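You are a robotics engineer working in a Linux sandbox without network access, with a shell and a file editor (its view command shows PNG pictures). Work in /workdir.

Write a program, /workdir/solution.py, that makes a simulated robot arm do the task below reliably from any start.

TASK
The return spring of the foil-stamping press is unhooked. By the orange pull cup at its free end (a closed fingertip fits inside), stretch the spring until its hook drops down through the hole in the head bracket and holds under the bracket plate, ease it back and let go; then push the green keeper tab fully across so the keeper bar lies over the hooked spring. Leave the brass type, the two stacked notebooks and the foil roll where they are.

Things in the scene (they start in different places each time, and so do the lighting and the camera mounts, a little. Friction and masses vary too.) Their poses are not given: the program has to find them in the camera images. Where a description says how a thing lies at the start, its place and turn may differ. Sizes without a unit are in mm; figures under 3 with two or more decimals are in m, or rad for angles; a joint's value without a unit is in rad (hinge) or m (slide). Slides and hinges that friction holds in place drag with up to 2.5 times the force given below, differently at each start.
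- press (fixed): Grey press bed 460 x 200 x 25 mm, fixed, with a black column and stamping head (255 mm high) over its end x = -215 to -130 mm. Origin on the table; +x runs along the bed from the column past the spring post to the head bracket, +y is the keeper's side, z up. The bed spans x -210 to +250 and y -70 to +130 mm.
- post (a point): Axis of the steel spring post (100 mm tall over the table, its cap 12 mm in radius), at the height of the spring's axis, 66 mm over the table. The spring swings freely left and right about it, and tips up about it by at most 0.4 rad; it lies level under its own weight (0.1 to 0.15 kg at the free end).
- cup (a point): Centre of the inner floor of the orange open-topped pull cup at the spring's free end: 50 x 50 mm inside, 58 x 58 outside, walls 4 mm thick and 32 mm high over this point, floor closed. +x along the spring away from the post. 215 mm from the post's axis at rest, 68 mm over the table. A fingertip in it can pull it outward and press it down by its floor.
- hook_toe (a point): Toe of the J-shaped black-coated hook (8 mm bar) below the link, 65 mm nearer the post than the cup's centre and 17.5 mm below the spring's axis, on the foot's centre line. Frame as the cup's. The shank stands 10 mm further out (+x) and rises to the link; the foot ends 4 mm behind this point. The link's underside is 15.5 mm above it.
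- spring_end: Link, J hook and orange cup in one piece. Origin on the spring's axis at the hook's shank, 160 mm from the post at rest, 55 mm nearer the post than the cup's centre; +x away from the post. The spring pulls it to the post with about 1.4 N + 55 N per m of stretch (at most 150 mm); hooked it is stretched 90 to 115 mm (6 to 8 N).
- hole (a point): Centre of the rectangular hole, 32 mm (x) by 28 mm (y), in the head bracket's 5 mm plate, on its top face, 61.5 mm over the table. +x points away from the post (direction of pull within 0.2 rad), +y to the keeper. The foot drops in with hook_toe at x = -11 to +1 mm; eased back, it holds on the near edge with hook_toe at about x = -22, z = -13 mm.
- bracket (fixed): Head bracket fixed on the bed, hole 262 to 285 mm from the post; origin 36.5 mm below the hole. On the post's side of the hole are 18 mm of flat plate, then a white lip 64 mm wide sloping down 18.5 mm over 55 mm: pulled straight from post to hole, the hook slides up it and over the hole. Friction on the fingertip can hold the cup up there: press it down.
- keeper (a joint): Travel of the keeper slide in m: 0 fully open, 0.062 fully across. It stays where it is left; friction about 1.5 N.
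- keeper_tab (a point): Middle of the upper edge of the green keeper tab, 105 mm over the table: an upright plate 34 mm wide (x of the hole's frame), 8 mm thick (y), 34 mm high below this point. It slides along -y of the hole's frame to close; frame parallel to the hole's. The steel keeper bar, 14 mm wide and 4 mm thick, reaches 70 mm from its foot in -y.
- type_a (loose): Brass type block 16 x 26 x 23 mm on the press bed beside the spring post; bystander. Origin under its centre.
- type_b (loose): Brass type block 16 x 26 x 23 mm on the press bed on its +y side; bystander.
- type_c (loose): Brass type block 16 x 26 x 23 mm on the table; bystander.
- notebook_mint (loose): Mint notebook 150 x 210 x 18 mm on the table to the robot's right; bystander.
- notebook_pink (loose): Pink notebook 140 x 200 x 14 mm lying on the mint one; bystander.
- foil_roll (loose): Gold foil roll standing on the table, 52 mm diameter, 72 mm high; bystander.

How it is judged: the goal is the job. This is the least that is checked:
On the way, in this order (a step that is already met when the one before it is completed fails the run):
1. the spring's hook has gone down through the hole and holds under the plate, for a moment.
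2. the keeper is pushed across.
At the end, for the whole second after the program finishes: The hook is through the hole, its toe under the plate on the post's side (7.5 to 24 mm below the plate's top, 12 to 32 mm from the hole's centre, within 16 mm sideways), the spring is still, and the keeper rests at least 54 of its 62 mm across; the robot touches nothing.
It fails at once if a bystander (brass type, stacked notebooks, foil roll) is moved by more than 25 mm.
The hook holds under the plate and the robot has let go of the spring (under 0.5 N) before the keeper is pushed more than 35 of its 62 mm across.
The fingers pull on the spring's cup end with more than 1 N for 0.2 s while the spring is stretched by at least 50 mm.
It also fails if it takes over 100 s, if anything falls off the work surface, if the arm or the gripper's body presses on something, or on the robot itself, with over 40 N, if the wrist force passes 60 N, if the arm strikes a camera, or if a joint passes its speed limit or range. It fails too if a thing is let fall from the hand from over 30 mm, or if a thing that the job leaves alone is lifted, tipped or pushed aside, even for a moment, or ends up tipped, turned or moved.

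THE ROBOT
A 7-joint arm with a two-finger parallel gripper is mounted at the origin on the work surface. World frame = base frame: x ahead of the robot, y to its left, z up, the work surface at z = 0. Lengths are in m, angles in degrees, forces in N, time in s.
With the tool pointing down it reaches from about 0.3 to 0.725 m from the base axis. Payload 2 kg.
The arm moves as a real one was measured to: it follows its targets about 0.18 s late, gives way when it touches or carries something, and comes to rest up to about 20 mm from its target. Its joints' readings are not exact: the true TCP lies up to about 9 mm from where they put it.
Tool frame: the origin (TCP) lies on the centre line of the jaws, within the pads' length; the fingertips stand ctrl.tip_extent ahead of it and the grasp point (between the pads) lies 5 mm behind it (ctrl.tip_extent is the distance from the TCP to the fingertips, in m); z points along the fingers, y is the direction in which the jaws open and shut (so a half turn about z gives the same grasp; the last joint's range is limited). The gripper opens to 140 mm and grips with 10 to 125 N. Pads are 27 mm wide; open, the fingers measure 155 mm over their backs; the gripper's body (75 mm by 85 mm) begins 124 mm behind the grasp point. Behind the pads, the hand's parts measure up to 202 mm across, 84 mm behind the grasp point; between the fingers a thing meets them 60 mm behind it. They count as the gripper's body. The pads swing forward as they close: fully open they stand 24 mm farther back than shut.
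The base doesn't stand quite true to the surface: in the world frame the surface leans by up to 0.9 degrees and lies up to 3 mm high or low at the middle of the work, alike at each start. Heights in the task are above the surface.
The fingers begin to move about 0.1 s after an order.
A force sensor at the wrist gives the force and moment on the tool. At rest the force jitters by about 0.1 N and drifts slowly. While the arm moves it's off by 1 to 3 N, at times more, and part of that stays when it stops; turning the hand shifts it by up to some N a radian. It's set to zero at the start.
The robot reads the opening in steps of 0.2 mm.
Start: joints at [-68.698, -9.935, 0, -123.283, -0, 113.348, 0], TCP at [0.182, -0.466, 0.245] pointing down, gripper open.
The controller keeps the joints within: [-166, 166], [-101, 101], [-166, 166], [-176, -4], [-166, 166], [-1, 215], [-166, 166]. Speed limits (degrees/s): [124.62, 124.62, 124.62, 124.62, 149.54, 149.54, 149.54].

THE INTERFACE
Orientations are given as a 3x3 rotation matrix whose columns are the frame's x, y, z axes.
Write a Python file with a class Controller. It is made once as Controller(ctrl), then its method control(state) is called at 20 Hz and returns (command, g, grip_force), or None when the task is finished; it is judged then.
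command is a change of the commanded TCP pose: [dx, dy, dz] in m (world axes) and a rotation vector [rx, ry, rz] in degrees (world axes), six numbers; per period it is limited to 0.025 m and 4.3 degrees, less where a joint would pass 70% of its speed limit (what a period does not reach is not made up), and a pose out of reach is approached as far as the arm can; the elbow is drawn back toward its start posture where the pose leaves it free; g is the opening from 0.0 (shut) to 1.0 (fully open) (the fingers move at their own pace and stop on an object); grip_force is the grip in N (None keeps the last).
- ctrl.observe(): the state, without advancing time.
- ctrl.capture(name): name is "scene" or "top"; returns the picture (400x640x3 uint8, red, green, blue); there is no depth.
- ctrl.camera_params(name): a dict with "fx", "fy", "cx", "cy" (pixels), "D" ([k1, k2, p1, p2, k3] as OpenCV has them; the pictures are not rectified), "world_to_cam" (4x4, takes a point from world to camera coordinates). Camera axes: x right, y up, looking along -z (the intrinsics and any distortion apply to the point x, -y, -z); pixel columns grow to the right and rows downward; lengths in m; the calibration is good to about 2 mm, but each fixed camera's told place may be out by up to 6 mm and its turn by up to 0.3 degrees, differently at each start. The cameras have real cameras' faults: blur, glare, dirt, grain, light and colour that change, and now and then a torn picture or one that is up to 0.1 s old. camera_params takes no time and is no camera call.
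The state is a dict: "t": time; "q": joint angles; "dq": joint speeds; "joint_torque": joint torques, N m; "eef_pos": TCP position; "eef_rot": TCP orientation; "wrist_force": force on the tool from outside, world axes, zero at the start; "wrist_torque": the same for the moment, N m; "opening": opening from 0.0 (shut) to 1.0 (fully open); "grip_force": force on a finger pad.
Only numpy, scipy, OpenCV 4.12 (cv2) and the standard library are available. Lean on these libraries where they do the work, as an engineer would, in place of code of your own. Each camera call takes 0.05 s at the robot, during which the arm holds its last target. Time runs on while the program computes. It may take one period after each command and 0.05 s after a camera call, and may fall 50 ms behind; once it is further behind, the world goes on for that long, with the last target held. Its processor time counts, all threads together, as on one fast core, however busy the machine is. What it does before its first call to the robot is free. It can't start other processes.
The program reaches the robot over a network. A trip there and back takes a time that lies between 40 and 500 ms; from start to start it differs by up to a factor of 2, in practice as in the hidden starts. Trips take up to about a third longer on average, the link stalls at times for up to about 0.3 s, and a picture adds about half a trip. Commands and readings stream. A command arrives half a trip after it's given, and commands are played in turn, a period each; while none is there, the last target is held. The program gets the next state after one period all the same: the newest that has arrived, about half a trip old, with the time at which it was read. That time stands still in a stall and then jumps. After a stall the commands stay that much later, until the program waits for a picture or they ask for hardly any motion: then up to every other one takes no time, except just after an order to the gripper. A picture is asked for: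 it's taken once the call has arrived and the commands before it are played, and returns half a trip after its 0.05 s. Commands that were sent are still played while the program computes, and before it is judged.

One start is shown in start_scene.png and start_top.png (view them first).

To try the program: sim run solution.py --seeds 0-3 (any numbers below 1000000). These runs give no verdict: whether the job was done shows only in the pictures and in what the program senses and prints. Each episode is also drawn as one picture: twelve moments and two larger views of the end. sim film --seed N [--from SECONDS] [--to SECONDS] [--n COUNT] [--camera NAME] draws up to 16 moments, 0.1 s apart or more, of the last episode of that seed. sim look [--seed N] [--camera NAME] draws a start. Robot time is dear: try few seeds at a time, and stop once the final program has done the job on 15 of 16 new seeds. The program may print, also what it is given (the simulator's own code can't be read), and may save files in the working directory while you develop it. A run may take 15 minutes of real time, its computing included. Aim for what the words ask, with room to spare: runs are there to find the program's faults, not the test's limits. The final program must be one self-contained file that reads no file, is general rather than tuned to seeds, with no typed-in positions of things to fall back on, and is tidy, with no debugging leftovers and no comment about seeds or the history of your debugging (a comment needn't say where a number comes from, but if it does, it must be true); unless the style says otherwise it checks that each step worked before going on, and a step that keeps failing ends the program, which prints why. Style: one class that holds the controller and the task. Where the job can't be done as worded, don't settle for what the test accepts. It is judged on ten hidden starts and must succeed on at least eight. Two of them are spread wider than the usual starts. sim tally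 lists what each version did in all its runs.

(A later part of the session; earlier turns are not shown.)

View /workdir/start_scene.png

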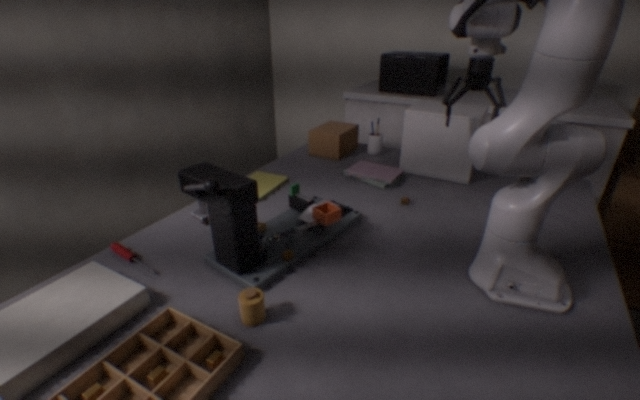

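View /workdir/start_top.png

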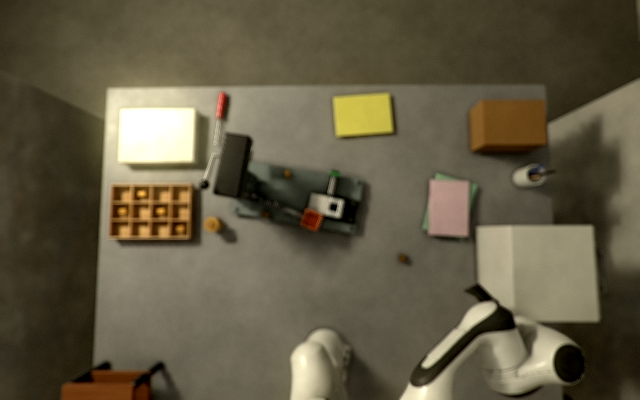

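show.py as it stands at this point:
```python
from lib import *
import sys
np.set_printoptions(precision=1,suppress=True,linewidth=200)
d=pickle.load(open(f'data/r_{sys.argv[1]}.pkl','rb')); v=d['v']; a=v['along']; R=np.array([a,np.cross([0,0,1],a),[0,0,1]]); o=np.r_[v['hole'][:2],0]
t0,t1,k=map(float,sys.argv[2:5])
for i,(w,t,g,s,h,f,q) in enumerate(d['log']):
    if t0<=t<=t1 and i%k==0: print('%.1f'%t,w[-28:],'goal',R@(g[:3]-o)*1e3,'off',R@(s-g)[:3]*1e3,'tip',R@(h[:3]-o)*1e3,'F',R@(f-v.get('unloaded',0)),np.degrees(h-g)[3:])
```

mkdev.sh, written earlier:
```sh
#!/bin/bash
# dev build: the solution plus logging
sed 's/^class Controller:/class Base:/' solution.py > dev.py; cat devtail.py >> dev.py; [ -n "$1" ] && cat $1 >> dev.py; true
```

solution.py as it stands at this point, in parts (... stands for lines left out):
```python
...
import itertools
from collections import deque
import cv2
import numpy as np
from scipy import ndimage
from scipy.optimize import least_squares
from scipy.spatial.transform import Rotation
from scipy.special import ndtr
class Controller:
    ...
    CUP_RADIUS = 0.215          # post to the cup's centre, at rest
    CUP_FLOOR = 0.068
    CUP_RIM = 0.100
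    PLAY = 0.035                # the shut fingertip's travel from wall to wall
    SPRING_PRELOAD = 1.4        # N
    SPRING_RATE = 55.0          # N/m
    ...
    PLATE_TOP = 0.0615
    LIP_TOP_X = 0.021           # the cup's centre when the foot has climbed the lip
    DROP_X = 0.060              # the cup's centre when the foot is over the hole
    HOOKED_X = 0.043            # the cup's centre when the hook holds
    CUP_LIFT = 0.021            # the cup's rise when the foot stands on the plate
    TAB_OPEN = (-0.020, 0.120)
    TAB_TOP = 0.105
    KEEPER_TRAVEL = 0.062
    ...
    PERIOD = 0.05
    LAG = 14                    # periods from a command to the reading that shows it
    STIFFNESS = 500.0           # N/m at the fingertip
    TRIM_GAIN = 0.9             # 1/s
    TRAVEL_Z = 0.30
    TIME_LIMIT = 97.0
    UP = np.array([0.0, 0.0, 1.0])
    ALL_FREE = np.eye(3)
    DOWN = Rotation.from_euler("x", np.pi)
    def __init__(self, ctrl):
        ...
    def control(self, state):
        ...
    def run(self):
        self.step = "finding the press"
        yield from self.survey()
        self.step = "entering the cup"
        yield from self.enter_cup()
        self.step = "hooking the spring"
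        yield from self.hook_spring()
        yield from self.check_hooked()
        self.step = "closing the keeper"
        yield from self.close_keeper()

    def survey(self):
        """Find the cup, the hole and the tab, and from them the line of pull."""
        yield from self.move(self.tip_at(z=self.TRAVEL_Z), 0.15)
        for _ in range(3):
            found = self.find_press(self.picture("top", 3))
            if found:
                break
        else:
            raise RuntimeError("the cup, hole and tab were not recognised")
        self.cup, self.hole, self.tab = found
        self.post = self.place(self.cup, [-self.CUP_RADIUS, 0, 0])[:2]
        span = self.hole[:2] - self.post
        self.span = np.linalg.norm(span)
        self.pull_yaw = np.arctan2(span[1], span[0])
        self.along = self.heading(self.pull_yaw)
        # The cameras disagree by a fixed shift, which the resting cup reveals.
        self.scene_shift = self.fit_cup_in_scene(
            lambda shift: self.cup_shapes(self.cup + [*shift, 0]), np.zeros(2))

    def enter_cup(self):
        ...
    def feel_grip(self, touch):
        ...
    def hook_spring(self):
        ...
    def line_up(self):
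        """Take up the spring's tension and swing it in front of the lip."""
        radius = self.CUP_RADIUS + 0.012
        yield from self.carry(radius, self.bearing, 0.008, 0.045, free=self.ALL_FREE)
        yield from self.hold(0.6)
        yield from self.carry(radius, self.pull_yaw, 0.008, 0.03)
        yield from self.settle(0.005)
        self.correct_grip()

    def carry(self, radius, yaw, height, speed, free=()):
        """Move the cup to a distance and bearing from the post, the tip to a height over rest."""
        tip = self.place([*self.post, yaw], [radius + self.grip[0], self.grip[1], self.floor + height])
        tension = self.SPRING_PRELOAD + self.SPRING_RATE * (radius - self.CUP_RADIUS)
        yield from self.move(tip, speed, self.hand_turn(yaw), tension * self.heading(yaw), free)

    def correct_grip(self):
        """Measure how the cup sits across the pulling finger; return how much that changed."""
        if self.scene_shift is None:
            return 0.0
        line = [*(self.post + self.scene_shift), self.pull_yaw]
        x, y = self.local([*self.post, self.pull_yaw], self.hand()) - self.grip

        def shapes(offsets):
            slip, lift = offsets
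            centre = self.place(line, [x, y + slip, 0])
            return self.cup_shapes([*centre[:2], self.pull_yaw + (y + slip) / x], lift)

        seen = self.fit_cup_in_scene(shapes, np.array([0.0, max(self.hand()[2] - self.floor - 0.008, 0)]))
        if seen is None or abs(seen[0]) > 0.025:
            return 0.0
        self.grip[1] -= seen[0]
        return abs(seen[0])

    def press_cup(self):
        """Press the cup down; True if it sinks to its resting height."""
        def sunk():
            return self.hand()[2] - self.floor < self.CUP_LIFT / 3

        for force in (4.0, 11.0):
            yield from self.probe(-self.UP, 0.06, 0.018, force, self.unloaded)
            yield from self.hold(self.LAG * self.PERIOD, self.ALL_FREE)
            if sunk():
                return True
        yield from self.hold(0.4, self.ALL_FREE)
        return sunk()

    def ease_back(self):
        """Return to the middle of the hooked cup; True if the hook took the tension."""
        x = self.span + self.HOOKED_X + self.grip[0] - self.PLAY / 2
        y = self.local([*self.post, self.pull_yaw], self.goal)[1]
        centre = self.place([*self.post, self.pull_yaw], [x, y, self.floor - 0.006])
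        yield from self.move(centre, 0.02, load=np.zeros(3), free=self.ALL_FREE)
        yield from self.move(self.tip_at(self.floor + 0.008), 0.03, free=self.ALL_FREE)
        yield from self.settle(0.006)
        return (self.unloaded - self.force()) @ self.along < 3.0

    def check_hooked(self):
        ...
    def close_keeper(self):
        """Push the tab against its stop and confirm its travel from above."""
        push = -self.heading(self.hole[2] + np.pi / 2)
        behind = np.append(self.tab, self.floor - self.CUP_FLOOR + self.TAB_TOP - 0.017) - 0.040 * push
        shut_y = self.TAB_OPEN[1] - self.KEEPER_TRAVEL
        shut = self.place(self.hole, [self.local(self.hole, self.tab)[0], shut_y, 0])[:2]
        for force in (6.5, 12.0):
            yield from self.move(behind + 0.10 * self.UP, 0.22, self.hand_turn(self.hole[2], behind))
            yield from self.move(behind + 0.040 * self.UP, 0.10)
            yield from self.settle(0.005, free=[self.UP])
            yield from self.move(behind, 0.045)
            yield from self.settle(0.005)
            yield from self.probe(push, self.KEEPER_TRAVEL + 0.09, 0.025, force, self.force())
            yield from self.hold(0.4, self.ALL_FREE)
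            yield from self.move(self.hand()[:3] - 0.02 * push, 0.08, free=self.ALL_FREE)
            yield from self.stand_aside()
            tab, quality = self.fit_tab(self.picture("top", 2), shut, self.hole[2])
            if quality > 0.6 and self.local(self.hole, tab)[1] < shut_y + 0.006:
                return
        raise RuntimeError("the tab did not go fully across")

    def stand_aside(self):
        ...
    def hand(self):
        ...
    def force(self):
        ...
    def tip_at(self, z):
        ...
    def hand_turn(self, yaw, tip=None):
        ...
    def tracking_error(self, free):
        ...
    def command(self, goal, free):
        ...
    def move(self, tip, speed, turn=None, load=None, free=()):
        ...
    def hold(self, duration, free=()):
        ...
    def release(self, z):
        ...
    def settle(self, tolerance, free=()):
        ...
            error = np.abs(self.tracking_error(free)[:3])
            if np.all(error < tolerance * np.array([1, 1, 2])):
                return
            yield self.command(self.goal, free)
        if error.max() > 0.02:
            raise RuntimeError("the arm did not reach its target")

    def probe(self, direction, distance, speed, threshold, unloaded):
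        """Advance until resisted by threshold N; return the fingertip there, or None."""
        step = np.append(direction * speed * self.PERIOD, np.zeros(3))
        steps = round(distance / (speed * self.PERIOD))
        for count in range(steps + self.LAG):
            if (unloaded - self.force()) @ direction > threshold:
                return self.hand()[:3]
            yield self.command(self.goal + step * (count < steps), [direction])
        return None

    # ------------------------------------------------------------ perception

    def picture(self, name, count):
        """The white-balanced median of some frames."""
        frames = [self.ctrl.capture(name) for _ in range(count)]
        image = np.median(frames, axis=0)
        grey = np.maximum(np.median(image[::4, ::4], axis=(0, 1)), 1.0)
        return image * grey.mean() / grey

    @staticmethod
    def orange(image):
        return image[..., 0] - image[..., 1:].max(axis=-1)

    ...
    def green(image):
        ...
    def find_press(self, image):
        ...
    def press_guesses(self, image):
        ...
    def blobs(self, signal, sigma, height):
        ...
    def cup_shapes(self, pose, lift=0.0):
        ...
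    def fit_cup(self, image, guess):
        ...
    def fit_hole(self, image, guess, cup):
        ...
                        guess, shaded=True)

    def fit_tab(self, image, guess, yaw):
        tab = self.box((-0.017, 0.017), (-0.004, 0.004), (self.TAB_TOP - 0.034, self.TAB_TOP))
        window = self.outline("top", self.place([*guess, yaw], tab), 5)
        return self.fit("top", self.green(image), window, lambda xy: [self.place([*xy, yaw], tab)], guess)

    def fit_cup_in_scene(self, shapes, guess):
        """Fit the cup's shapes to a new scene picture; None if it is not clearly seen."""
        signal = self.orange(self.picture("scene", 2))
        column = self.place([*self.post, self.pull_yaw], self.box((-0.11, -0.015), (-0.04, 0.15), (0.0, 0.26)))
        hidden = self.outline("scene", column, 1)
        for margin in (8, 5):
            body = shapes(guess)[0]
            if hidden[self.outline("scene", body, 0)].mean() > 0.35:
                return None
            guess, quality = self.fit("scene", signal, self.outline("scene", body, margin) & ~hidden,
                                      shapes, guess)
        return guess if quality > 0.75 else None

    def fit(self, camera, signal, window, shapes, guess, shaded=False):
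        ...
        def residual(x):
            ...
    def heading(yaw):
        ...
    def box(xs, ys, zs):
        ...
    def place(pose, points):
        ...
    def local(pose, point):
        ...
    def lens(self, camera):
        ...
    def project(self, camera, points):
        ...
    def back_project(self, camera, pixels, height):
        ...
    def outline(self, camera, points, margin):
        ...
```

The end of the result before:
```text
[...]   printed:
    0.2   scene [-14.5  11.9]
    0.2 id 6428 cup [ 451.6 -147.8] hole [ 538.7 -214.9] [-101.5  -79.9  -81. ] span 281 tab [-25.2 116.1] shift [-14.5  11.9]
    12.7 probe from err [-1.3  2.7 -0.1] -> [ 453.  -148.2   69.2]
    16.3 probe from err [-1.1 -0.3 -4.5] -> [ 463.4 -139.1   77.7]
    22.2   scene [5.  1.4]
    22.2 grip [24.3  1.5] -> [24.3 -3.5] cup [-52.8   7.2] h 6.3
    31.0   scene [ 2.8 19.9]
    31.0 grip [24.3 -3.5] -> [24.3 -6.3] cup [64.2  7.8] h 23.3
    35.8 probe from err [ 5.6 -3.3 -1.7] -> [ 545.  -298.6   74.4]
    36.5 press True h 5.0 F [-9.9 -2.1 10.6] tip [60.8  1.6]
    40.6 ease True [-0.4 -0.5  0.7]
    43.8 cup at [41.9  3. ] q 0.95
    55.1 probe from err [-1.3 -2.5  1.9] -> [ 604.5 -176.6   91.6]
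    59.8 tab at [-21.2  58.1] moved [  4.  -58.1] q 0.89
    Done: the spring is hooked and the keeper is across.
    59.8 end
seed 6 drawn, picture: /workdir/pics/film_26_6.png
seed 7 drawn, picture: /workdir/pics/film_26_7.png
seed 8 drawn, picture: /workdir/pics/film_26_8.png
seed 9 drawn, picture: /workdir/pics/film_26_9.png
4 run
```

```bash
cd /workdir; python3 - <<'E'
s=open('solution.py').read()
s=s.replace('''        self.scene_shift = self.fit_cup_in_scene(
            lambda shift''','''        self.scene_shift = self.fit_cup_in_scene(
            self.picture("scene", 2), lambda shift''')
s=s.replace('''        line = [*(self.post + self.scene_shift)''','''        image = self.picture("scene", 2)
        line = [*(self.post + self.scene_shift)''')
s=s.replace('''        seen = self.fit_cup_in_scene(shapes, np.array([0.0, max(self.hand()[2] - self.floor - 0.008, 0)]))
''','''        lift = max(self.hand()[2] - self.floor - 0.008, 0.0)
        seen = self.fit_cup_in_scene(image, shapes, np.array([0.0, lift]))
''')
s=s.replace('''(self, shapes, guess):
        """Fit the cup's shapes to a new scene picture; None if it is not clearly seen."""
        signal = self.orange(self.picture("scene", 2))''','''(self, image, shapes, guess):
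        """Fit the cup's shapes to a scene picture; None if it is not clearly seen."""
        signal = self.orange(image)''')
s=s.replace('''        """The white-balanced median of some frames."""
        frames = [self.ctrl.capture(name) for _ in range(count)]
''','''        """The white-balanced median of some frames; brings the state up to date with it."""
        frames = [self.ctrl.capture(name) for _ in range(count)]
        self.state = self.ctrl.observe()
''')
s=s.replace('''    def correct_grip(self):
        """Measure how the cup sits across the pulling finger; return how much that changed."""
        if self.scene_shift is None:
            return 0.0
''','''    def correct_grip(self):
        """Measure how the cup sits across the pulling finger; return how much that changed."""
        if self.scene_shift is None:
            return 0.0
''')
open('solution.py','w').write(s)
E
./mkdev.sh; sim run dev.py --seeds 10-13;  python3 show.py 18750 12 23 5
```

```text
seed 10: ran (57.81 s, 0.66 s of it while the program computed)
  peaks (forces smoothed over 0.04 s; joint_speed as a share of its limit): {'wrist_N': 14.86, 'joint_speed': 0.32}
  printed:
    4.1   scene [0.5 2. ]
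    4.1 id 43487 cup [ 504.8 -102.6] hole [ 538.1 -175.3] [-109.1  -94.1  -97.7] span 278 tab [-24.1 115.9] shift [0.5 2. ]
    12.4 probe from err [-1.5  2.4 -0.3] -> [ 506.6 -103.4   69.9]
    16.2 probe from err [-0.5  1.  -4.8] -> [516.4 -90.2  81.2]
    22.2   scene [ 4.1 -1.2]
    22.2 grip [19.6  2. ] -> [19.6 -2. ] cup [-50.5   7.3] h 6.8
    29.3   scene [-1.8 14.6]
    29.3 grip [19.6 -2. ] -> [19.6 -0.2] cup [60.7  1. ] h 22.9
    31.9 probe from err [ 2.6 -1.  -2.1] -> [ 526.3 -255.5   74.6]
    32.6 press True h 2.1 F [-7.8 -0.4  8.5] tip [62.1  1.8]
    36.7 ease True [0.6 0.1 0.4]
    40.5 cup at [42.1  3.3] q 0.97
    50.0 probe from err [-0.9 -1.7  1.9] -> [ 624.2 -157.5   91.2]
    56.3 tab at [-23.5  61.7] moved [  0.6 -54.2] q 0.94
    Done: the spring is hooked and the keeper is across.
    56.3 end
seed 11: ran (64.98 s, 0.47 s of it while the program computed)
  peaks (forces smoothed over 0.04 s; joint_speed as a share of its limit): {'wrist_N': 16.61, 'joint_speed': 0.36}
  printed:
    4.6   scene [2. 8.]
    4.6 id 2456 cup [458.8  -8.4] hole [482.9 -67.3] [-109.1 -103.4 -100. ] span 266 tab [-22.7 117.3] shift [2. 8.]
    13.3 probe from err [-1.8  1.6  0.1] -> [461.1  -9.2  69.7]
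    17.3 probe from err [-0.9  1.4 -4.4] -> [471.8   9.2  81.4]
    23.9   scene [-2.2 -1.7]
    23.9 grip [14.2  2.4] -> [14.2  4.6] cup [-38.    0.7] h 8.4
    32.4   scene [ 4.3 13.6]
    32.4 grip [14.2  4.6] -> [14.2  0.3] cup [58.8  5.4] h 25.8
    37.2   scene [ 0.7 11.5]
    37.2 grip [14.2  0.3] -> [14.2 -0.5] cup [60.4  1.6] h 23.0
    39.9 probe from err [ 0.8 -0.6 -2. ] -> [ 467.2 -140.4   74.4]
    40.6 press True h -0.4 F [-8.2 -0.8  8.1] tip [60.7  0.5]
    44.3 ease True [-0.6 -0.1  0.3]
    48.0 cup at [41.3 -4.6] q 0.95
    57.4 probe from err [-0.5 -1.   1.7] -> [573.7 -65.9  91.8]
    63.4 tab at [-23.5  59.6] moved [ -0.8 -57.7] q 0.95
    Done: the spring is hooked and the keeper is across.
    63.4 end
seed 12: ran (57.77 s, 0.36 s of it while the program computed)
  peaks (forces smoothed over 0.04 s; joint_speed as a share of its limit): {'wrist_N': 14.85, 'joint_speed': 0.37}
  printed:
    3.9   scene [ 5.9 -5.2]
    3.9 id 26985 cup [504.3  41.2] hole [523.6 -20.1] [-104.8 -103.1  -97.5] span 272 tab [-26.6 113.3] shift [ 5.9 -5.2]
    12.6 probe from err [-1.7  1.5  0. ] -> [506.3  40.7  70.8]
    16.0 probe from err [ 0.  -0.2 -4.7] -> [512.4  53.1  81.8]
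    22.0   scene [-0.2 -2.9]
    22.0 grip [21.5  2. ] -> [21.5  2.2] cup [-44.2   1.4] h 8.7
    29.5   scene [-2.4 15.1]
    29.5 grip [21.5  2.2] -> [21.5  4.6] cup [59.5 -1. ] h 25.3
    32.1 probe from err [1.5 0.3 0.3] -> [ 515.9 -102.3   76. ]
    32.8 press True h 0.9 F [-7.5 -0.6  7.3] tip [61.2  1.9]
    37.5 ease True [0.5 0.4 0.3]
    41.2 cup at [43.5  5.3] q 0.97
    50.6 probe from err [-0.6 -1.3  1.8] -> [608.2 -13.5  92.4]
    56.3 tab at [-23.1  58.4] moved [  3.5 -54.9] q 0.92
    Done: the spring is hooked and the keeper is across.
    56.3 end
seed 13: ran (55.97 s, 0.38 s of it while the program computed)
  peaks (forces smoothed over 0.04 s; joint_speed as a share of its limit): {'wrist_N': 17.56, 'joint_speed': 0.35}
  printed:
    3.6   scene [-3.9 -4.2]
    3.6 id 9253 cup [482.  -77.2] hole [ 517.2 -131.3] [-103.7 -101.5  -93.4] span 263 tab [-23.4 113.1] shift [-3.9 -4.2]
    11.9 probe from err [-1.5  2.2  0. ] -> [484.2 -77.7  69.7]
    15.4 probe from err [-0.  -0.  -4.6] -> [491.5 -66.3  78.8]
    20.9   scene [3.8 0.1]
    20.9 grip [22.3  2.2] -> [22.3 -1.5] cup [-35.9   4.2] h 9.3
    28.4   scene [-0.1 12.3]
    28.4 grip [22.3 -1.5] -> [22.3 -1.4] cup [61.4  4.7] h 22.8
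    30.9 probe from err [ 4.8 -1.7 -2.2] -> [ 511.7 -214.9   77.1]
    31.6 press True h 4.8 F [-7.1 -0.6  8. ] tip [61.9  2.5]
    35.4 ease True [0.4 0.3 0.1]
    39.0 cup at [43.1  4.7] q 0.94
    48.7 probe from err [-0.8 -1.7  1.8] -> [ 597.2 -123.7   91. ]
    54.5 tab at [-21.3  59. ] moved [  2.2 -54.2] q 0.91
    Done: the spring is hooked and the keeper is across.
    54.5 end
seed 10 drawn, picture: /workdir/pics/film_30_10.png
seed 11 drawn, picture: /workdir/pics/film_30_11.png
seed 12 drawn, picture: /workdir/pics/film_30_12.png
seed 13 drawn, picture: /workdir/pics/film_30_13.png
4 run
12.1 enter_cup/probe/probe goal [-60.3 -39.   72.5] off [ 1.4  1.8 -0. ] tip [-59.7 -38.6  91.4] F [-0.   0.3  0.7] [0.3 0.4 0.4]
12.3 enter_cup/probe/probe goal [-60.3 -39.   68. ] off [ 1.3  1.7 -0. ] tip [-59.7 -38.5  87.7] F [-0.2  0.   0.8] [0.2 0.3 0.4]
12.6 enter_cup/probe/probe goal [-60.3 -39.   63.5] off [ 1.1  1.6 -0. ] tip [-59.8 -38.6  83.1] F [-0.2 -0.1  0.5] [0.2 0.3 0.4]
12.8 enter_cup/probe/probe goal [-60.3 -39.   59. ] off [ 1.   1.5 -0. ] tip [-59.9 -38.6  78.7] F [-0.4  0.2  0.9] [0.2 0.3 0.3]
13.1 enter_cup/probe/probe goal [-60.3 -39.   54.5] off [ 0.9  1.4 -0. ] tip [-60.1 -38.7  73.9] F [-0.3 -0.2  1.2] [0.2 0.2 0.3]
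13.4 enter_cup/probe/probe goal [-60.3 -39.   50. ] off [ 0.9  1.3 -0. ] tip [-59.9 -37.8  70.9] F [ 0.1 -0.1  3.1] [0.1 0.1 0.3]
13.6 enter_cup/release/move goal [-60.3 -39.   69.3] off [ 0.9  1.3 -0. ] tip [-59.7 -36.4  70.1] F [ 0.3 -0.1  4.7] [ 0.1 -0.2  0.2]
13.8 enter_cup/release/hold goal [-60.3 -39.   82.9] off [ 0.9  1.3 -0. ] tip [-59.4 -34.8  69.3] F [ 0.3 -0.3  6.6] [ 0.1 -0.5  0.2]
14.1 enter_cup/release/hold goal [-60.3 -39.   82.9] off [ 0.9  1.3 -0. ] tip [-59.2 -33.2  68.4] F [ 0.4 -0.3  8.3] [ 0.1 -0.8  0.2]
14.3 enter_cup/release/hold goal [-60.3 -39.   82.9] off [ 0.9  1.3 -0. ] tip [-59.  -32.2  67.9] F [ 0.9 -0.6  9.6] [ 0.1 -1.   0.2]
14.6 enter_cup/feel_grip/move goal [-60.1 -38.   82.7] off [ 0.9  1.3 -0. ] tip [-58.9 -30.8  72.9] F [-0.1 -0.1  0.2] [ 0.1 -1.4  0.2]
14.8 enter_cup/feel_grip/move goal [-58.8 -31.5  81.2] off [ 0.9  1.3 -0. ] tip [-60.5 -31.6  75.8] F [0.  0.1 0.9] [ 0.1 -1.4  0.4]
15.1 er_cup/feel_grip/probe/probe goal [-61.3 -30.1  80.9] off [0.7 0.3 0.9] tip [-60.3 -31.7  76.1] F [0.1 0.2 0.8] [ 0.  -1.4  0.3]
15.3 er_cup/feel_grip/probe/probe goal [-65.8 -29.4  80.9] off [ 0.6 -0.5  2.3] tip [-60.  -31.6  76.1] F [0.1 0.1 0.7] [ 0.  -1.4  0.3]
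15.6 er_cup/feel_grip/probe/probe goal [-70.2 -28.8  80.9] off [ 0.6 -0.3  3.3] tip [-59.5 -31.4  76.2] F [ 0.  -0.3  0.6] [ 0.  -1.4  0.3]
15.8 er_cup/feel_grip/probe/probe goal [-74.7 -28.1  80.9] off [ 0.6 -0.5  4.1] tip [-58.  -28.6  78.4] F [-0.4 -0.1  0.9] [ 0.  -1.6  0.1]
16.0 er_cup/feel_grip/probe/probe goal [-79.1 -27.4  80.9] off [ 0.6 -0.8  4.4] tip [-58.9 -28.2  79.3] F [-0.2 -0.1  0.9] [ 0.  -1.6  0.2]
16.4 er_cup/feel_grip/probe/probe goal [-83.6 -26.7  80.9] off [ 0.5 -1.1  4.5] tip [-66.3 -28.5  81.2] F [-0.1 -0.1  0.8] [ 0.  -1.5  0.3]
16.6 er_cup/feel_grip/probe/probe goal [-88.  -26.1  80.9] off [ 0.5 -1.2  4.2] tip [-70.2 -28.   82.9] F [-0.  -0.1  0.6] [ 0.  -1.4  0.3]
16.8 er_cup/feel_grip/probe/probe goal [-92.5 -25.4  80.9] off [ 0.5 -1.4  3.7] tip [-74.  -27.5  83.5] F [-0.1 -0.1  0.7] [ 0.  -1.4  0.3]
17.1 er_cup/feel_grip/probe/probe goal [-96.9 -24.7  80.9] off [ 0.5 -1.5  3.1] tip [-77.  -27.7  83.6] F [ 1.5 -0.2  0.7] [-0.  -1.2  0.2]
17.3 er_cup/feel_grip/probe/probe goal [-101.4  -24.1   80.9] off [ 0.5 -1.4  2.5] tip [-77.2 -28.1  83.6] F [ 3.4 -0.5  1.3] [-0.1 -0.9  0. ]
17.6 ok_spring/line_up/carry/move goal [-99.7 -24.3  80.9] off [ 0.6 -1.4  2.3] tip [-77.4 -28.3  83.6] F [ 4.7 -0.7  1.6] [-0.3 -0.8 -0.2]
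17.8 ok_spring/line_up/carry/move goal [-89.9 -25.8  80.6] off [ 1.2 -1.5  2.3] tip [-77.5 -28.4  83.6] F [ 6.2 -1.1  1.9] [-0.6 -0.6 -0.5]
18.0 ok_spring/line_up/carry/move goal [-74.9 -28.1  80.2] off [ 2.  -1.6  2.3] tip [-77.5 -28.5  83.5] F [ 7.3 -1.3  2.5] [-0.8 -0.5 -0.9]
18.4 ok_spring/line_up/carry/move goal [-58.1 -30.6  79.7] off [ 3.  -1.8  2.3] tip [-77.5 -28.5  83.4] F [ 8.7 -1.9  3.1] [-1.2 -0.3 -1.4]
18.6 ok_spring/line_up/carry/move goal [-43.1 -32.9  79.3] off [ 3.8 -1.9  2.3] tip [-77.2 -28.4  83.4] F [ 6.2 -1.5  2.8] [-1.2 -0.3 -1.8]
18.8 ok_spring/line_up/carry/move goal [-33.3 -34.3  79. ] off [ 4.4 -2.   2.3] tip [-76.5 -28.3  83.4] F [ 0.4 -0.1  1.5] [-1.2 -0.3 -2.1]
19.1 hook_spring/line_up/hold goal [-30.7 -34.7  78.9] off [ 4.7 -2.1  2.2] tip [-69.  -27.6  83. ] F [-0.5  0.3  0.7] [-1.3 -0.2 -2.2]
19.4 hook_spring/line_up/hold goal [-30.7 -34.7  78.9] off [ 5.2 -2.9  1.6] tip [-50.1 -28.   81.2] F [-0.7  0.3  0.9] [-1.4  0.  -1.7]
19.6 hook_spring/line_up/hold goal [-30.7 -34.7  78.9] off [ 5.2 -3.8  1.5] tip [-37.  -29.6  79.3] F [-1.7  0.3  1.3] [-1.3  0.4 -1.5]
19.9 ok_spring/line_up/carry/move goal [-30.6 -32.5  78.9] off [ 5.4 -4.9  1.5] tip [-31.1 -29.6  79.1] F [-2.2  0.6  1.5] [-1.2  0.4 -1.7]
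20.1 ok_spring/line_up/carry/move goal [-30.  -24.3  78.9] off [ 5.2 -5.9  1.4] tip [-29.7 -29.9  79. ] F [-2.2  0.5  1.9] [-1.1  0.5 -3.6]
20.4 ok_spring/line_up/carry/move goal [-29.3 -13.1  78.9] off [ 5.  -6.6  1.4] tip [-29.4 -30.7  78.9] F [-2.3  0.7  1.8] [-1.   0.5 -6.1]
20.6 ok_spring/line_up/carry/move goal [-28.6  -3.2  78.9] off [ 4.7 -6.5  1.4] tip [-29.1 -31.7  78.9] F [-2.1  0.6  2. ] [-0.9  0.5 -8.4]
20.9 ok_spring/line_up/carry/move goal [-28.3   1.6  78.9] off [ 4.3 -6.   1.4] tip [-28.5 -31.9  78.9] F [-2.6  0.6  2. ] [-0.8  0.6 -8.5]
21.1 k_spring/line_up/settle/hold goal [-28.3   1.7  78.9] off [ 3.9 -4.1  1.4] tip [-27.7 -31.   79.5] F [-2.3 -0.1  0.7] [-0.7  0.5 -6.5]
21.3 k_spring/line_up/settle/hold goal [-28.3   1.7  78.9] off [ 3.6 -1.9  1.1] tip [-27.  -26.8  80.4] F [-2.5 -0.1 -0.6] [-0.6  0.3 -4.4]
21.6 k_spring/line_up/settle/hold goal [-28.3   1.7  78.9] off [3.3 0.4 0.8] tip [-26.  -12.8  80. ] F [-2.1  0.3  0.2] [-0.5 -0.1 -1.6]
21.9 hook_spring/line_up/settle goal [-28.3   1.7  78.9] off [2.8 2.5 0.6] tip [-26.1  -6.4  80. ] F [-2.2  0.2  1. ] [-0.5 -0.4 -0.7]
22.0 hook_spring/line_up/settle goal [-28.3   1.7  78.9] off [2.5 3.4 0.4] tip [-26.4  -4.8  80.1] F [-2.2 -0.1  1. ] [-0.5 -0.4 -0.5]
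```

```bash
cd /workdir; python3 - <<'E'
s=open('solution.py').read()
a=s.index("    def probe"); b=s.index("    # ------------------------------------------------------------ perception")
s=s[:a]+'''    def probe(self, direction, distance, speed, threshold, unloaded):
        """Advance until blocked with over threshold N; return where that began, or None.

        The arm is left pressing, by the commands that were still on their way.
        """
        step = np.append(direction * speed * self.PERIOD, np.zeros(3))
        steps = round(distance / (speed * self.PERIOD))
        for count in range(steps + self.LAG):
            if (unloaded - self.force()) @ direction > threshold:
                touch = self.hand()[:3]
                yield from self.hold(self.LAG * self.PERIOD, self.ALL_FREE)
                blocked = (self.hand()[:3] - touch) @ direction < 0.006
                if blocked and (unloaded - self.force()) @ direction > threshold:
                    return touch
            yield self.command(self.goal + step * (count < steps), [direction])
        return None

'''+s[b:]
a=s.index("    def press_cup"); b=s.index("    def ease_back")
s=s[:a]+'''    def press_cup(self):
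        """Press the cup down; True if it sinks to its resting height."""
        for force in (4.0, 12.0):
            yield from self.probe(-self.UP, 0.06, 0.018, force, self.unloaded)
            if self.hand()[2] - self.floor < self.CUP_LIFT / 3:
                return True
        return False

'''+s[b:]
s=s.replace("            yield from self.hold(0.4, self.ALL_FREE)\n            yield from self.move(self.hand()[:3] - 0.02","            yield from self.move(self.hand()[:3] - 0.02")
s=s.replace("""        yield from self.settle(0.005)
        self.correct_grip()
""","""        yield from self.hold(0.4)
""")
s=s.replace("- 0.040 * push","- 0.044 * push").replace("shut_y + 0.006","shut_y + 0.007")
open('solution.py','w').write(s)
E
cat > inj_blind.py <<'E'
    def fit_cup_in_scene(s,*a): return None
    def enter_cup(s):
        c=s.cup.copy(); o=s.place; s.cup[:2]=s.place(c,[0,.016,0])[:2]
        yield from super().enter_cup()
E
cat > inj_far.py <<'E'
    def hook_spring(s):
        s.span-=.013
        yield from super().hook_spring()
E
cat > inj_over.py <<'E'
    def hook_spring(s):
        s.span+=.012
        yield from super().hook_spring()
E
sed -i '/def enter_cup/,$d' inj_blind.py
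cat > inj_rim.py <<'E'
    def fit_cup_in_scene(s,*a): return None
    def move(s,tip,*a,**k):
        if s.step=='entering the cup' and not hasattr(s,'floor') and k.get('free') is not s.ALL_FREE: tip=tip+.016*s.heading(s.cup[2]+np.pi/2)
        yield from super().move(tip,*a,**k)
E
./mkdev.sh inj_rim.py; sim run dev.py --seeds 14; ./mkdev.sh inj_far.py; sim run dev.py --seeds 15; ./mkdev.sh inj_over.py; sim run dev.py --seeds 16;  ./mkdev.sh inj_blind.py; sim run dev.py --seeds 1
```

```text
seed 14: ran (55.37 s, 0.23 s of it while the program computed)
  peaks (forces smoothed over 0.04 s; joint_speed as a share of its limit): {'wrist_N': 14.4, 'joint_speed': 0.32}
  printed:
    3.2 id 35736 cup [ 439.6 -171.8] hole [ 504.8 -233.4] [-95.4 -78.6 -80.8] span 279 tab [-25.2 115.3] shift None
    11.7 probe from err [-0.8  3.  -0.1] -> [ 457.2 -173.5   69.2]
    15.7 probe from err [ 0.1  0.3 -4.7] -> [ 466.  -164.2   76. ]
    26.6 grip [25.5 17.7] -> [25.5 17.7] cup [62.9  2.3] h 19.2
    30.2 probe from err [ 2.8 -2.5 -5.8] -> [ 535.2 -314.7   74.4]
    30.2 press True h 4.2 F [-9.4 -1.   9.2] tip [61.2  1.5]
    34.1 ease True [-0.2  0.3  0.3]
    38.0 cup at [40.1 11. ] q 0.96
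    48.6 probe from err [-1.  -1.6  1.8] -> [ 576.3 -192.1   89.8]
    53.9 tab at [-23.5  58.1] moved [  1.7 -57.3] q 0.92
    Done: the spring is hooked and the keeper is across.
    53.9 end
seed 14 drawn, picture: /workdir/pics/film_31_14.png
1 run
seed 15: ran (61.78 s, 0.31 s of it while the program computed)
  peaks (forces smoothed over 0.04 s; joint_speed as a share of its limit): {'wrist_N': 16.12, 'joint_speed': 0.34}
  printed:
    4.6   scene [-5.7  3.7]
    4.6 id 9983 cup [487.7 -51.2] hole [ 521.9 -124.1] [-113.5 -102.3 -100.8] span 275 tab [-22.5 113.2] shift [-5.7  3.7]
    13.8 probe from err [-1.4  2.4  1.6] -> [489.3 -52.2  70.1]
    18.4 probe from err [-1.   2.4 -4.7] -> [501.3 -39.8  82.3]
    31.2   scene [1.8 6.2]
    31.2 grip [19.2  1.9] -> [19.2  0.1] cup [56.1 -4.3] h 23.1
    34.9 probe from err [-7.7 -7.8 -1.9] -> [ 514.2 -191.3   69. ]
    34.9 press True h -1.3 F [-2.9 -3.5 11.5] tip [48.3  6.9]
    40.1 ease True [ 3.9  2.3 -1.5]
    44.1 cup at [43.7 -2.7] q 0.96
    54.5 probe from err [-1.  -1.2  1.8] -> [ 606.9 -120.3   92.3]
    60.2 tab at [-20.   59.4] moved [  2.4 -53.8] q 0.92
    Done: the spring is hooked and the keeper is across.
    60.2 end
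seed 15 drawn, picture: /workdir/pics/film_32_15.png
1 run
seed 16: ran (78.7 s, 0.4 s of it while the program computed)
  peaks (forces smoothed over 0.04 s; joint_speed as a share of its limit): {'wrist_N': 21.2, 'joint_speed': 0.33}
  printed:
    3.2   scene [-2.3 30.1]
    3.2 id 1436 cup [ 428.1 -158.4] hole [ 487.  -236.5] [-112.4  -90.4  -94.7] span 278 tab [-26.  113.1] shift [-2.3 30.1]
    11.8 probe from err [-1.1  2.5  0.5] -> [ 429.8 -159.2   68.8]
    16.5 probe from err [ 0.   0.1 -4.3] -> [ 441.8 -140.4   78.5]
    29.9   scene [9.2 9.4]
    29.9 grip [13.2  1.9] -> [13.2 -7.3] cup [70.  14.4] h 22.5
    33.1   scene [ 1.5 16.3]
    33.1 grip [13.2 -7.3] -> [13.2 -8.8] cup [80.9 -1.2] h 31.0
    34.9 probe from err [-3.4 -8.6  6. ] -> [ 469.3 -329.4   99.1]
    37.0 probe from err [-3.3 -8.7 24.8] -> [ 470.2 -329.1   92.4]
    37.0 press False h 23.2 F [-7.7 -3.7 18.6] tip [80.7 -0.1]
    41.5   scene [-0.3 17.6]
    41.5 grip [13.2 -8.8] -> [13.2 -8.5] cup [77.3 -2.5] h 26.0
    43.8 probe from err [-2.1  1.9  1. ] -> [ 467.9 -325.7   92.8]
    45.3 probe from err [-2.7  1.9 27.4] -> [ 467.9 -325.9   92.2]
    45.3 press False h 23.1 F [-12.6  -3.2  16.9] tip [77.6 -3.1]
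    50.2   scene [-1.3 17. ]
    50.2 grip [13.2 -8.5] -> [13.2 -7.2] cup [66.5 -1.6] h 23.2
    53.8 probe from err [-0.5 -1.4 -1.8] -> [ 473.3 -314.2   68.6]
    53.8 press True h -0.4 F [-10.1  -1.   10.3] tip [66.2  1.5]
    57.8 ease True [ 0.9  2.7 -0.5]
    61.4 cup at [42.7 -1.1] q 0.95
    71.9 probe from err [-1.1 -1.7  1.7] -> [ 568.8 -210.8   90.2]
    77.2 tab at [-22.6  57.6] moved [  3.4 -55.5] q 0.87
    Done: the spring is hooked and the keeper is across.
    77.2 end
seed 16 drawn, picture: /workdir/pics/film_33_16.png
1 run
seed 1: ran (47.58 s, 0.19 s of it while the program computed)
  peaks (forces smoothed over 0.04 s; joint_speed as a share of its limit): {'wrist_N': 8.3, 'joint_speed': 0.22}
  printed:
    3.9 id 2300 cup [543.1  55.1] hole [601.9   6.4] [-91.8 -79.  -78.8] span 269 tab [-18.9 118.5] shift None
    11.6 probe from err [-1.5  1.4 -0.5] -> [544.7  54.8 102.5]
    17.6 probe from err [-2.8 -0.9 -1.7] -> [551.   53.6 102.7]
    26.2 probe from err [ 2.9 -0.5 -3.7] -> None
    35.5 probe from err [-2.9  1.8 -1.7] -> None
    44.0 probe from err [ 0.5 -1.5 -0.7] -> None
    Stopped while entering the cup: the fingertip did not reach the cup's floor.
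    45.9 end
seed 1 drawn, picture: /workdir/pics/film_34_1.png
1 run
```

```bash
cd /workdir; sim film --seed 1 --from 10 --to 26 --n 12 --camera scene; python3 show.py 2300 9 26 5
```

```text
picture: /workdir/pics/part_0_1.png
9.1 enter_cup/probe/probe goal [-59.1 -48.2 115.7] off [ 0.8  0.7 -0. ] tip [-60.5 -49.4 121.2] F [ 0.1 -0.1 -0.1] [0.7 0.8 0.9]
9.4 enter_cup/probe/probe goal [-59.1 -48.2 111.2] off [ 1.1  1.  -0. ] tip [-60.  -49.4 121. ] F [-0.  -0.1 -0.1] [0.6 0.8 0.9]
9.6 enter_cup/probe/probe goal [-59.1 -48.2 106.7] off [ 1.2  1.2 -0. ] tip [-59.5 -48.7 120.9] F [-0.  -0.   0.1] [0.5 0.7 0.9]
9.9 enter_cup/probe/probe goal [-59.1 -48.2 102.2] off [ 1.2  1.3 -0. ] tip [-59.2 -48.8 118. ] F [ 0.1 -0.3 -0.1] [0.5 0.5 0.9]
10.2 enter_cup/probe/probe goal [-59.1 -48.2  97.7] off [ 1.2  1.4 -0. ] tip [-59.2 -48.7 112.8] F [0.2 0.2 0.3] [0.5 0.5 0.8]
10.4 enter_cup/probe/probe goal [-59.1 -48.2  93.2] off [ 1.2  1.5 -0. ] tip [-59.2 -48.4 108.2] F [ 0.2  0.1 -0.1] [0.5 0.5 0.7]
10.6 enter_cup/probe/probe goal [-59.1 -48.2  88.7] off [ 1.2  1.5 -0. ] tip [-59.3 -48.3 104.2] F [ 0.3  0.4 -0.5] [0.4 0.4 0.6]
10.8 enter_cup/probe/probe goal [-59.1 -48.2  84.2] off [ 1.2  1.4 -0. ] tip [-58.8 -47.2 102.8] F [ 0.1 -0.   2.5] [0.4 0.2 0.6]
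11.2 enter_cup/probe/probe/hold goal [-59.1 -48.2  84.2] off [ 1.2  1.4 -0. ] tip [-58.1 -45.8 101.8] F [ 0.5 -0.1  4.5] [ 0.4 -0.1  0.5]
11.3 enter_cup/probe/probe/hold goal [-59.1 -48.2  84.2] off [ 1.2  1.4 -0. ] tip [-57.8 -44.9 101.3] F [ 0.6 -0.4  5.9] [ 0.3 -0.3  0.4]
11.6 enter_cup/release/move goal [-59.1 -48.2  85.2] off [ 1.2  1.4 -0. ] tip [-57.  -43.1 100.6] F [ 0.8 -0.4  7.9] [ 0.3 -0.6  0.4]
11.9 enter_cup/release/move goal [-59.1 -48.2 111.5] off [ 1.2  1.4 -0. ] tip [-57.  -42.9 100.6] F [ 0.7 -0.4  7.8] [ 0.3 -0.7  0.4]
12.2 enter_cup/release/move goal [-59.1 -48.2 132. ] off [ 1.2  1.4 -0. ] tip [-56.9 -42.8 100.6] F [ 0.7 -0.4  7.8] [ 0.2 -0.7  0.4]
12.4 enter_cup/release/hold goal [-59.1 -48.2 132. ] off [ 1.2  1.4 -0. ] tip [-56.9 -42.7 100.8] F [ 0.7 -0.4  7.4] [ 0.2 -0.7  0.4]
12.6 enter_cup/release/hold goal [-59.1 -48.2 132. ] off [ 1.2  1.4 -0. ] tip [-57.  -41.3 107.8] F [-0.1 -0.3 -0.2] [ 0.1 -1.1  0.5]
12.9 enter_cup/move goal [-59.1 -47.9 131.7] off [ 1.2  1.4 -0. ] tip [-56.8 -40.5 124.9] F [-0.   0.7  0.5] [ 0.  -1.3  0.5]
13.2 enter_cup/move goal [-57.1 -39.4 124.5] off [ 0.8  0.1 -0. ] tip [-56.6 -40.7 126.9] F [ 0.3 -0.2 -0.1] [-0.  -1.3  0.5]
13.4 enter_cup/settle/hold goal [-56.4 -36.5 122. ] off [ 0.2 -1.6 -0. ] tip [-56.4 -40.8 126.9] F [ 0.3 -0.1  0.1] [-0.  -1.3  0.5]
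13.6 enter_cup/settle/hold goal [-56.4 -36.5 122. ] off [-0.3 -2.5 -0. ] tip [-56.3 -40.8 126.9] F [ 0.2 -0.  -0. ] [-0.  -1.3  0.5]
13.9 enter_cup/settle/hold goal [-56.4 -36.5 122. ] off [-0.6 -2.6 -0. ] tip [-55.6 -41.3 124.2] F [ 0.   0.1 -0.1] [-0.1 -1.   0.4]
14.2 enter_cup/settle/hold goal [-56.4 -36.5 122. ] off [-1. -2. -0.] tip [-55.5 -40.7 119.6] F [-0.   0.1  0.1] [-0.1 -0.6  0.4]
14.4 enter_cup/settle goal [-56.4 -36.5 122. ] off [-1.1 -1.1 -0. ] tip [-55.8 -40.5 119.7] F [-0.1 -0.2 -0.1] [-0.1 -0.7  0.4]
14.7 enter_cup/settle goal [-56.4 -36.5 122. ] off [-1.3 -0.3 -0. ] tip [-56.  -40.2 119.8] F [ 0.  -0.1 -0.1] [-0.1 -0.7  0.5]
14.9 enter_cup/settle goal [-56.4 -36.5 122. ] off [-1.3  0.5 -0. ] tip [-56.1 -39.7 120.2] F [-0.1 -0.1 -0.1] [-0.1 -0.7  0.5]
15.2 enter_cup/probe/probe goal [-56.4 -36.5 117.5] off [-1.4  1.  -0. ] tip [-56.2 -38.4 120.3] F [ 0.2 -0.3  0. ] [-0.1 -0.8  0.5]
15.3 enter_cup/probe/probe goal [-56.4 -36.5 113. ] off [-1.4  1.3 -0. ] tip [-56.2 -37.5 120.1] F [ 0.2 -0.  -0.1] [-0.1 -0.8  0.4]
15.6 enter_cup/probe/probe goal [-56.4 -36.5 108.5] off [-1.5  1.4 -0. ] tip [-56.2 -36.4 119.6] F [ 0.3 -0.3 -0.2] [-0.1 -0.8  0.4]
15.9 enter_cup/probe/probe goal [-56.4 -36.5 104. ] off [-1.5  1.5 -0. ] tip [-56.4 -37.9 115.4] F [-0.1 -0.1 -0.3] [-0.2 -0.4  0.4]
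16.2 enter_cup/probe/probe goal [-56.4 -36.5  99.5] off [-1.5  2.  -0. ] tip [-56.5 -39.6 111.2] F [ 0.  -0.1 -0.1] [-0.2  0.1  0.4]
16.4 enter_cup/probe/probe goal [-56.4 -36.5  95. ] off [-1.5  2.9 -0. ] tip [-56.6 -41.  107.5] F [ 0.1  0.  -0.2] [-0.2  0.4  0.3]
16.6 enter_cup/probe/probe goal [-56.4 -36.5  90.5] off [-1.5  4.1 -0. ] tip [-56.7 -42.2 104.5] F [ 0.1 -0.1 -0.2] [-0.3  0.8  0.3]
16.9 enter_cup/probe/probe goal [-56.4 -36.5  86. ] off [-1.5  5.3 -0. ] tip [-56.2 -41.  102.9] F [ 0.2 -0.4  2.3] [-0.3  0.7  0.3]
17.1 enter_cup/probe/probe/hold goal [-56.4 -36.5  86. ] off [-1.5  5.3 -0. ] tip [-55.6 -39.5 102. ] F [ 0.6 -0.5  4.5] [-0.3  0.5  0.2]
17.4 enter_cup/probe/probe/hold goal [-56.4 -36.5  86. ] off [-1.5  5.3 -0. ] tip [-54.6 -36.7 101.1] F [ 1.1 -0.6  6.8] [-0.2  0.1  0.2]
17.6 enter_cup/release/move goal [-56.4 -36.5  86.9] off [-1.5  5.3 -0. ] tip [-53.9 -34.6 100.7] F [ 1.1 -0.7  8. ] [-0.2 -0.1  0.1]
17.9 enter_cup/release/move goal [-56.4 -36.5 112.3] off [-1.5  5.3 -0. ] tip [-53.9 -34.3 100.8] F [ 0.9 -0.5  8. ] [-0.2 -0.2  0.1]
18.1 enter_cup/release/move goal [-56.4 -36.5 132. ] off [-1.5  5.3 -0. ] tip [-53.9 -34.3 100.8] F [ 0.8 -0.6  8. ] [-0.2 -0.2  0.1]
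18.4 enter_cup/release/hold goal [-56.4 -36.5 132. ] off [-1.5  5.3 -0. ] tip [-53.4 -31.6 103. ] F [ 1.3 -0.7  2.9] [-0.2 -0.5  0.1]
18.6 enter_cup/release/hold goal [-56.4 -36.5 132. ] off [-1.5  5.3 -0. ] tip [-54.3 -28.  109.6] F [-0.   0.  -0.7] [-0.2 -0.5  0.2]
18.9 enter_cup/move goal [-56.6 -37.2 131.7] off [-1.5  5.3 -0. ] tip [-55.1 -24.9 124.9] F [0.3 0.  0.9] [-0.2 -0.7  0.3]
19.2 enter_cup/move goal [-60.5 -54.1 124.5] off [-1.7  3.5 -0. ] tip [-55.1 -25.2 126.5] F [ 0.5 -0.1 -0.1] [-0.2 -0.8  0.3]
19.4 enter_cup/settle/hold goal [-61.8 -59.9 122. ] off [-1.9  1.2 -0. ] tip [-55.  -25.2 126.5] F [ 0.5  0.1 -0.1] [-0.2 -0.8  0.3]
19.7 enter_cup/settle/hold goal [-61.8 -59.9 122. ] off [-2.1 -0.1 -0. ] tip [-55.9 -28.1 124.6] F [0.2 0.  0.5] [-0.2 -0.5  0.3]
19.9 enter_cup/settle/hold goal [-61.8 -59.9 122. ] off [-2.1 -0.1 -0. ] tip [-59.7 -47.5 117.1] F [-0.2 -0.3 -0.6] [-0.4  0.9  0.3]
20.1 enter_cup/settle/hold goal [-61.8 -59.9 122. ] off [-2.2 -0.6 -0. ] tip [-60.7 -54.1 117.7] F [ 0.2 -0.6 -0.3] [-0.4  1.   0.3]
20.3 enter_cup/settle goal [-61.8 -59.9 122. ] off [-2.4 -1.6 -0. ] tip [-60.8 -56.  119. ] F [ 0.1 -0.1 -0.4] [-0.4  0.9  0.3]
20.6 enter_cup/settle goal [-61.8 -59.9 122. ] off [-2.6 -2.4 -0. ] tip [-60.8 -56.3 118.7] F [ 0.2  0.1 -0.3] [-0.4  1.   0.2]
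20.9 enter_cup/probe/probe goal [-61.8 -59.9 121.1] off [-2.9 -3.2 -0. ] tip [-60.8 -57.1 118.3] F [ 0.6 -0.1 -0.5] [-0.5  1.   0.2]
21.1 enter_cup/probe/probe goal [-61.8 -59.9 116.6] off [-3.1 -3.6 -0. ] tip [-60.9 -58.5 118.4] F [ 0.4  0.2 -0.5] [-0.5  1.1  0.2]
21.4 enter_cup/probe/probe goal [-61.8 -59.9 112.1] off [-3.3 -3.7 -0. ] tip [-61.  -59.7 118.6] F [ 0.3  0.1 -0.2] [-0.5  1.1  0.2]
21.6 enter_cup/probe/probe goal [-61.8 -59.9 107.6] off [-3.4 -3.7 -0. ] tip [-61.1 -60.4 117.4] F [ 0.3  0.1 -0. ] [-0.5  1.   0.2]
21.9 enter_cup/probe/probe goal [-61.8 -59.9 103.1] off [-3.6 -3.4 -0. ] tip [-61.4 -61.8 113. ] F [ 0.1 -0.  -0. ] [-0.4  0.9  0.2]
22.1 enter_cup/probe/probe goal [-61.8 -59.9  98.6] off [-3.6 -2.8 -0. ] tip [-61.6 -62.8 109.5] F [-0.   0.2 -0.4] [-0.4  0.7  0.2]
22.4 enter_cup/probe/probe goal [-61.8 -59.9  94.1] off [-3.7 -2.  -0. ] tip [-61.7 -63.7 106.3] F [0.  0.2 0. ] [-0.4  0.6  0.2]
22.7 enter_cup/probe/probe goal [-61.8 -59.9  89.6] off [-3.7 -1.1 -0. ] tip [-61.8 -64.5 103.5] F [ 0.1 -0.1  0.1] [-0.4  0.4  0.2]
22.9 enter_cup/probe/probe goal [-61.8 -59.9  85.1] off [-3.7 -0.  -0. ] tip [-61.8 -64.5 101.3] F [-0.1  0.4  0.3] [-0.4  0.3  0.2]
23.1 enter_cup/probe/probe goal [-61.8 -59.9  80.6] off [-3.7  0.9 -0. ] tip [-61.8 -63.9  96.8] F [-0.3 -0.2 -0.1] [-0.3  0.3  0.2]
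23.4 enter_cup/probe/probe goal [-61.8 -59.9  76.1] off [-3.7  1.6 -0. ] tip [-61.8 -62.8  91.5] F [0.2 0.1 0.1] [-0.3  0.3  0.2]
23.6 enter_cup/probe/probe goal [-61.8 -59.9  71.6] off [-3.7  2.1 -0. ] tip [-61.8 -61.8  87. ] F [ 0.1 -0.1 -0.1] [-0.3  0.2  0.2]
23.9 enter_cup/probe/probe goal [-61.8 -59.9  67.1] off [-3.7  2.4 -0. ] tip [-61.7 -60.7  82. ] F [ 0.  -0.  -0.2] [-0.3  0.2  0.2]
24.1 enter_cup/probe/probe goal [-61.8 -59.9  62.6] off [-3.8  2.5 -0. ] tip [-61.7 -60.2  79.3] F [ 0.1 -0.1 -0.5] [-0.3  0.2  0.2]
24.4 enter_cup/probe/probe goal [-61.8 -59.9  58.1] off [-3.8  2.4 -0. ] tip [-61.6 -59.5  73.4] F [-0.1 -0.1 -0.2] [-0.3  0.2  0.2]
24.6 enter_cup/probe/probe goal [-61.8 -59.9  53.6] off [-3.9  2.3 -0. ] tip [-61.6 -59.2  69.2] F [ 0.   0.1 -0.3] [-0.3  0.2  0.2]
24.9 enter_cup/probe/probe goal [-61.8 -59.9  49.1] off [-3.9  2.1 -0. ] tip [-61.6 -59.1  64.2] F [ 0.3  0.2 -0.1] [-0.2  0.1  0.2]
25.1 enter_cup/probe/probe goal [-61.8 -59.9  44.6] off [-3.9  1.9 -0. ] tip [-61.6 -59.1  59.6] F [0.  0.3 0.1] [-0.2  0.1  0.2]
25.4 enter_cup/probe/probe goal [-61.8 -59.9  40.1] off [-4.   1.7 -0. ] tip [-61.7 -59.2  56. ] F [ 0.   0.  -0.2] [-0.2  0.1  0.2]
25.7 enter_cup/probe/probe goal [-61.8 -59.9  37.4] off [-4.   1.6 -0. ] tip [-61.7 -59.4  50.3] F [ 0.2  0.3 -0.1] [-0.2  0.1  0.1]
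25.9 enter_cup/probe/probe goal [-61.8 -59.9  37.4] off [-4.   1.5 -0. ] tip [-61.8 -59.6  45.9] F [-0.2  0.1 -0.3] [-0.2  0.1  0.2]
```

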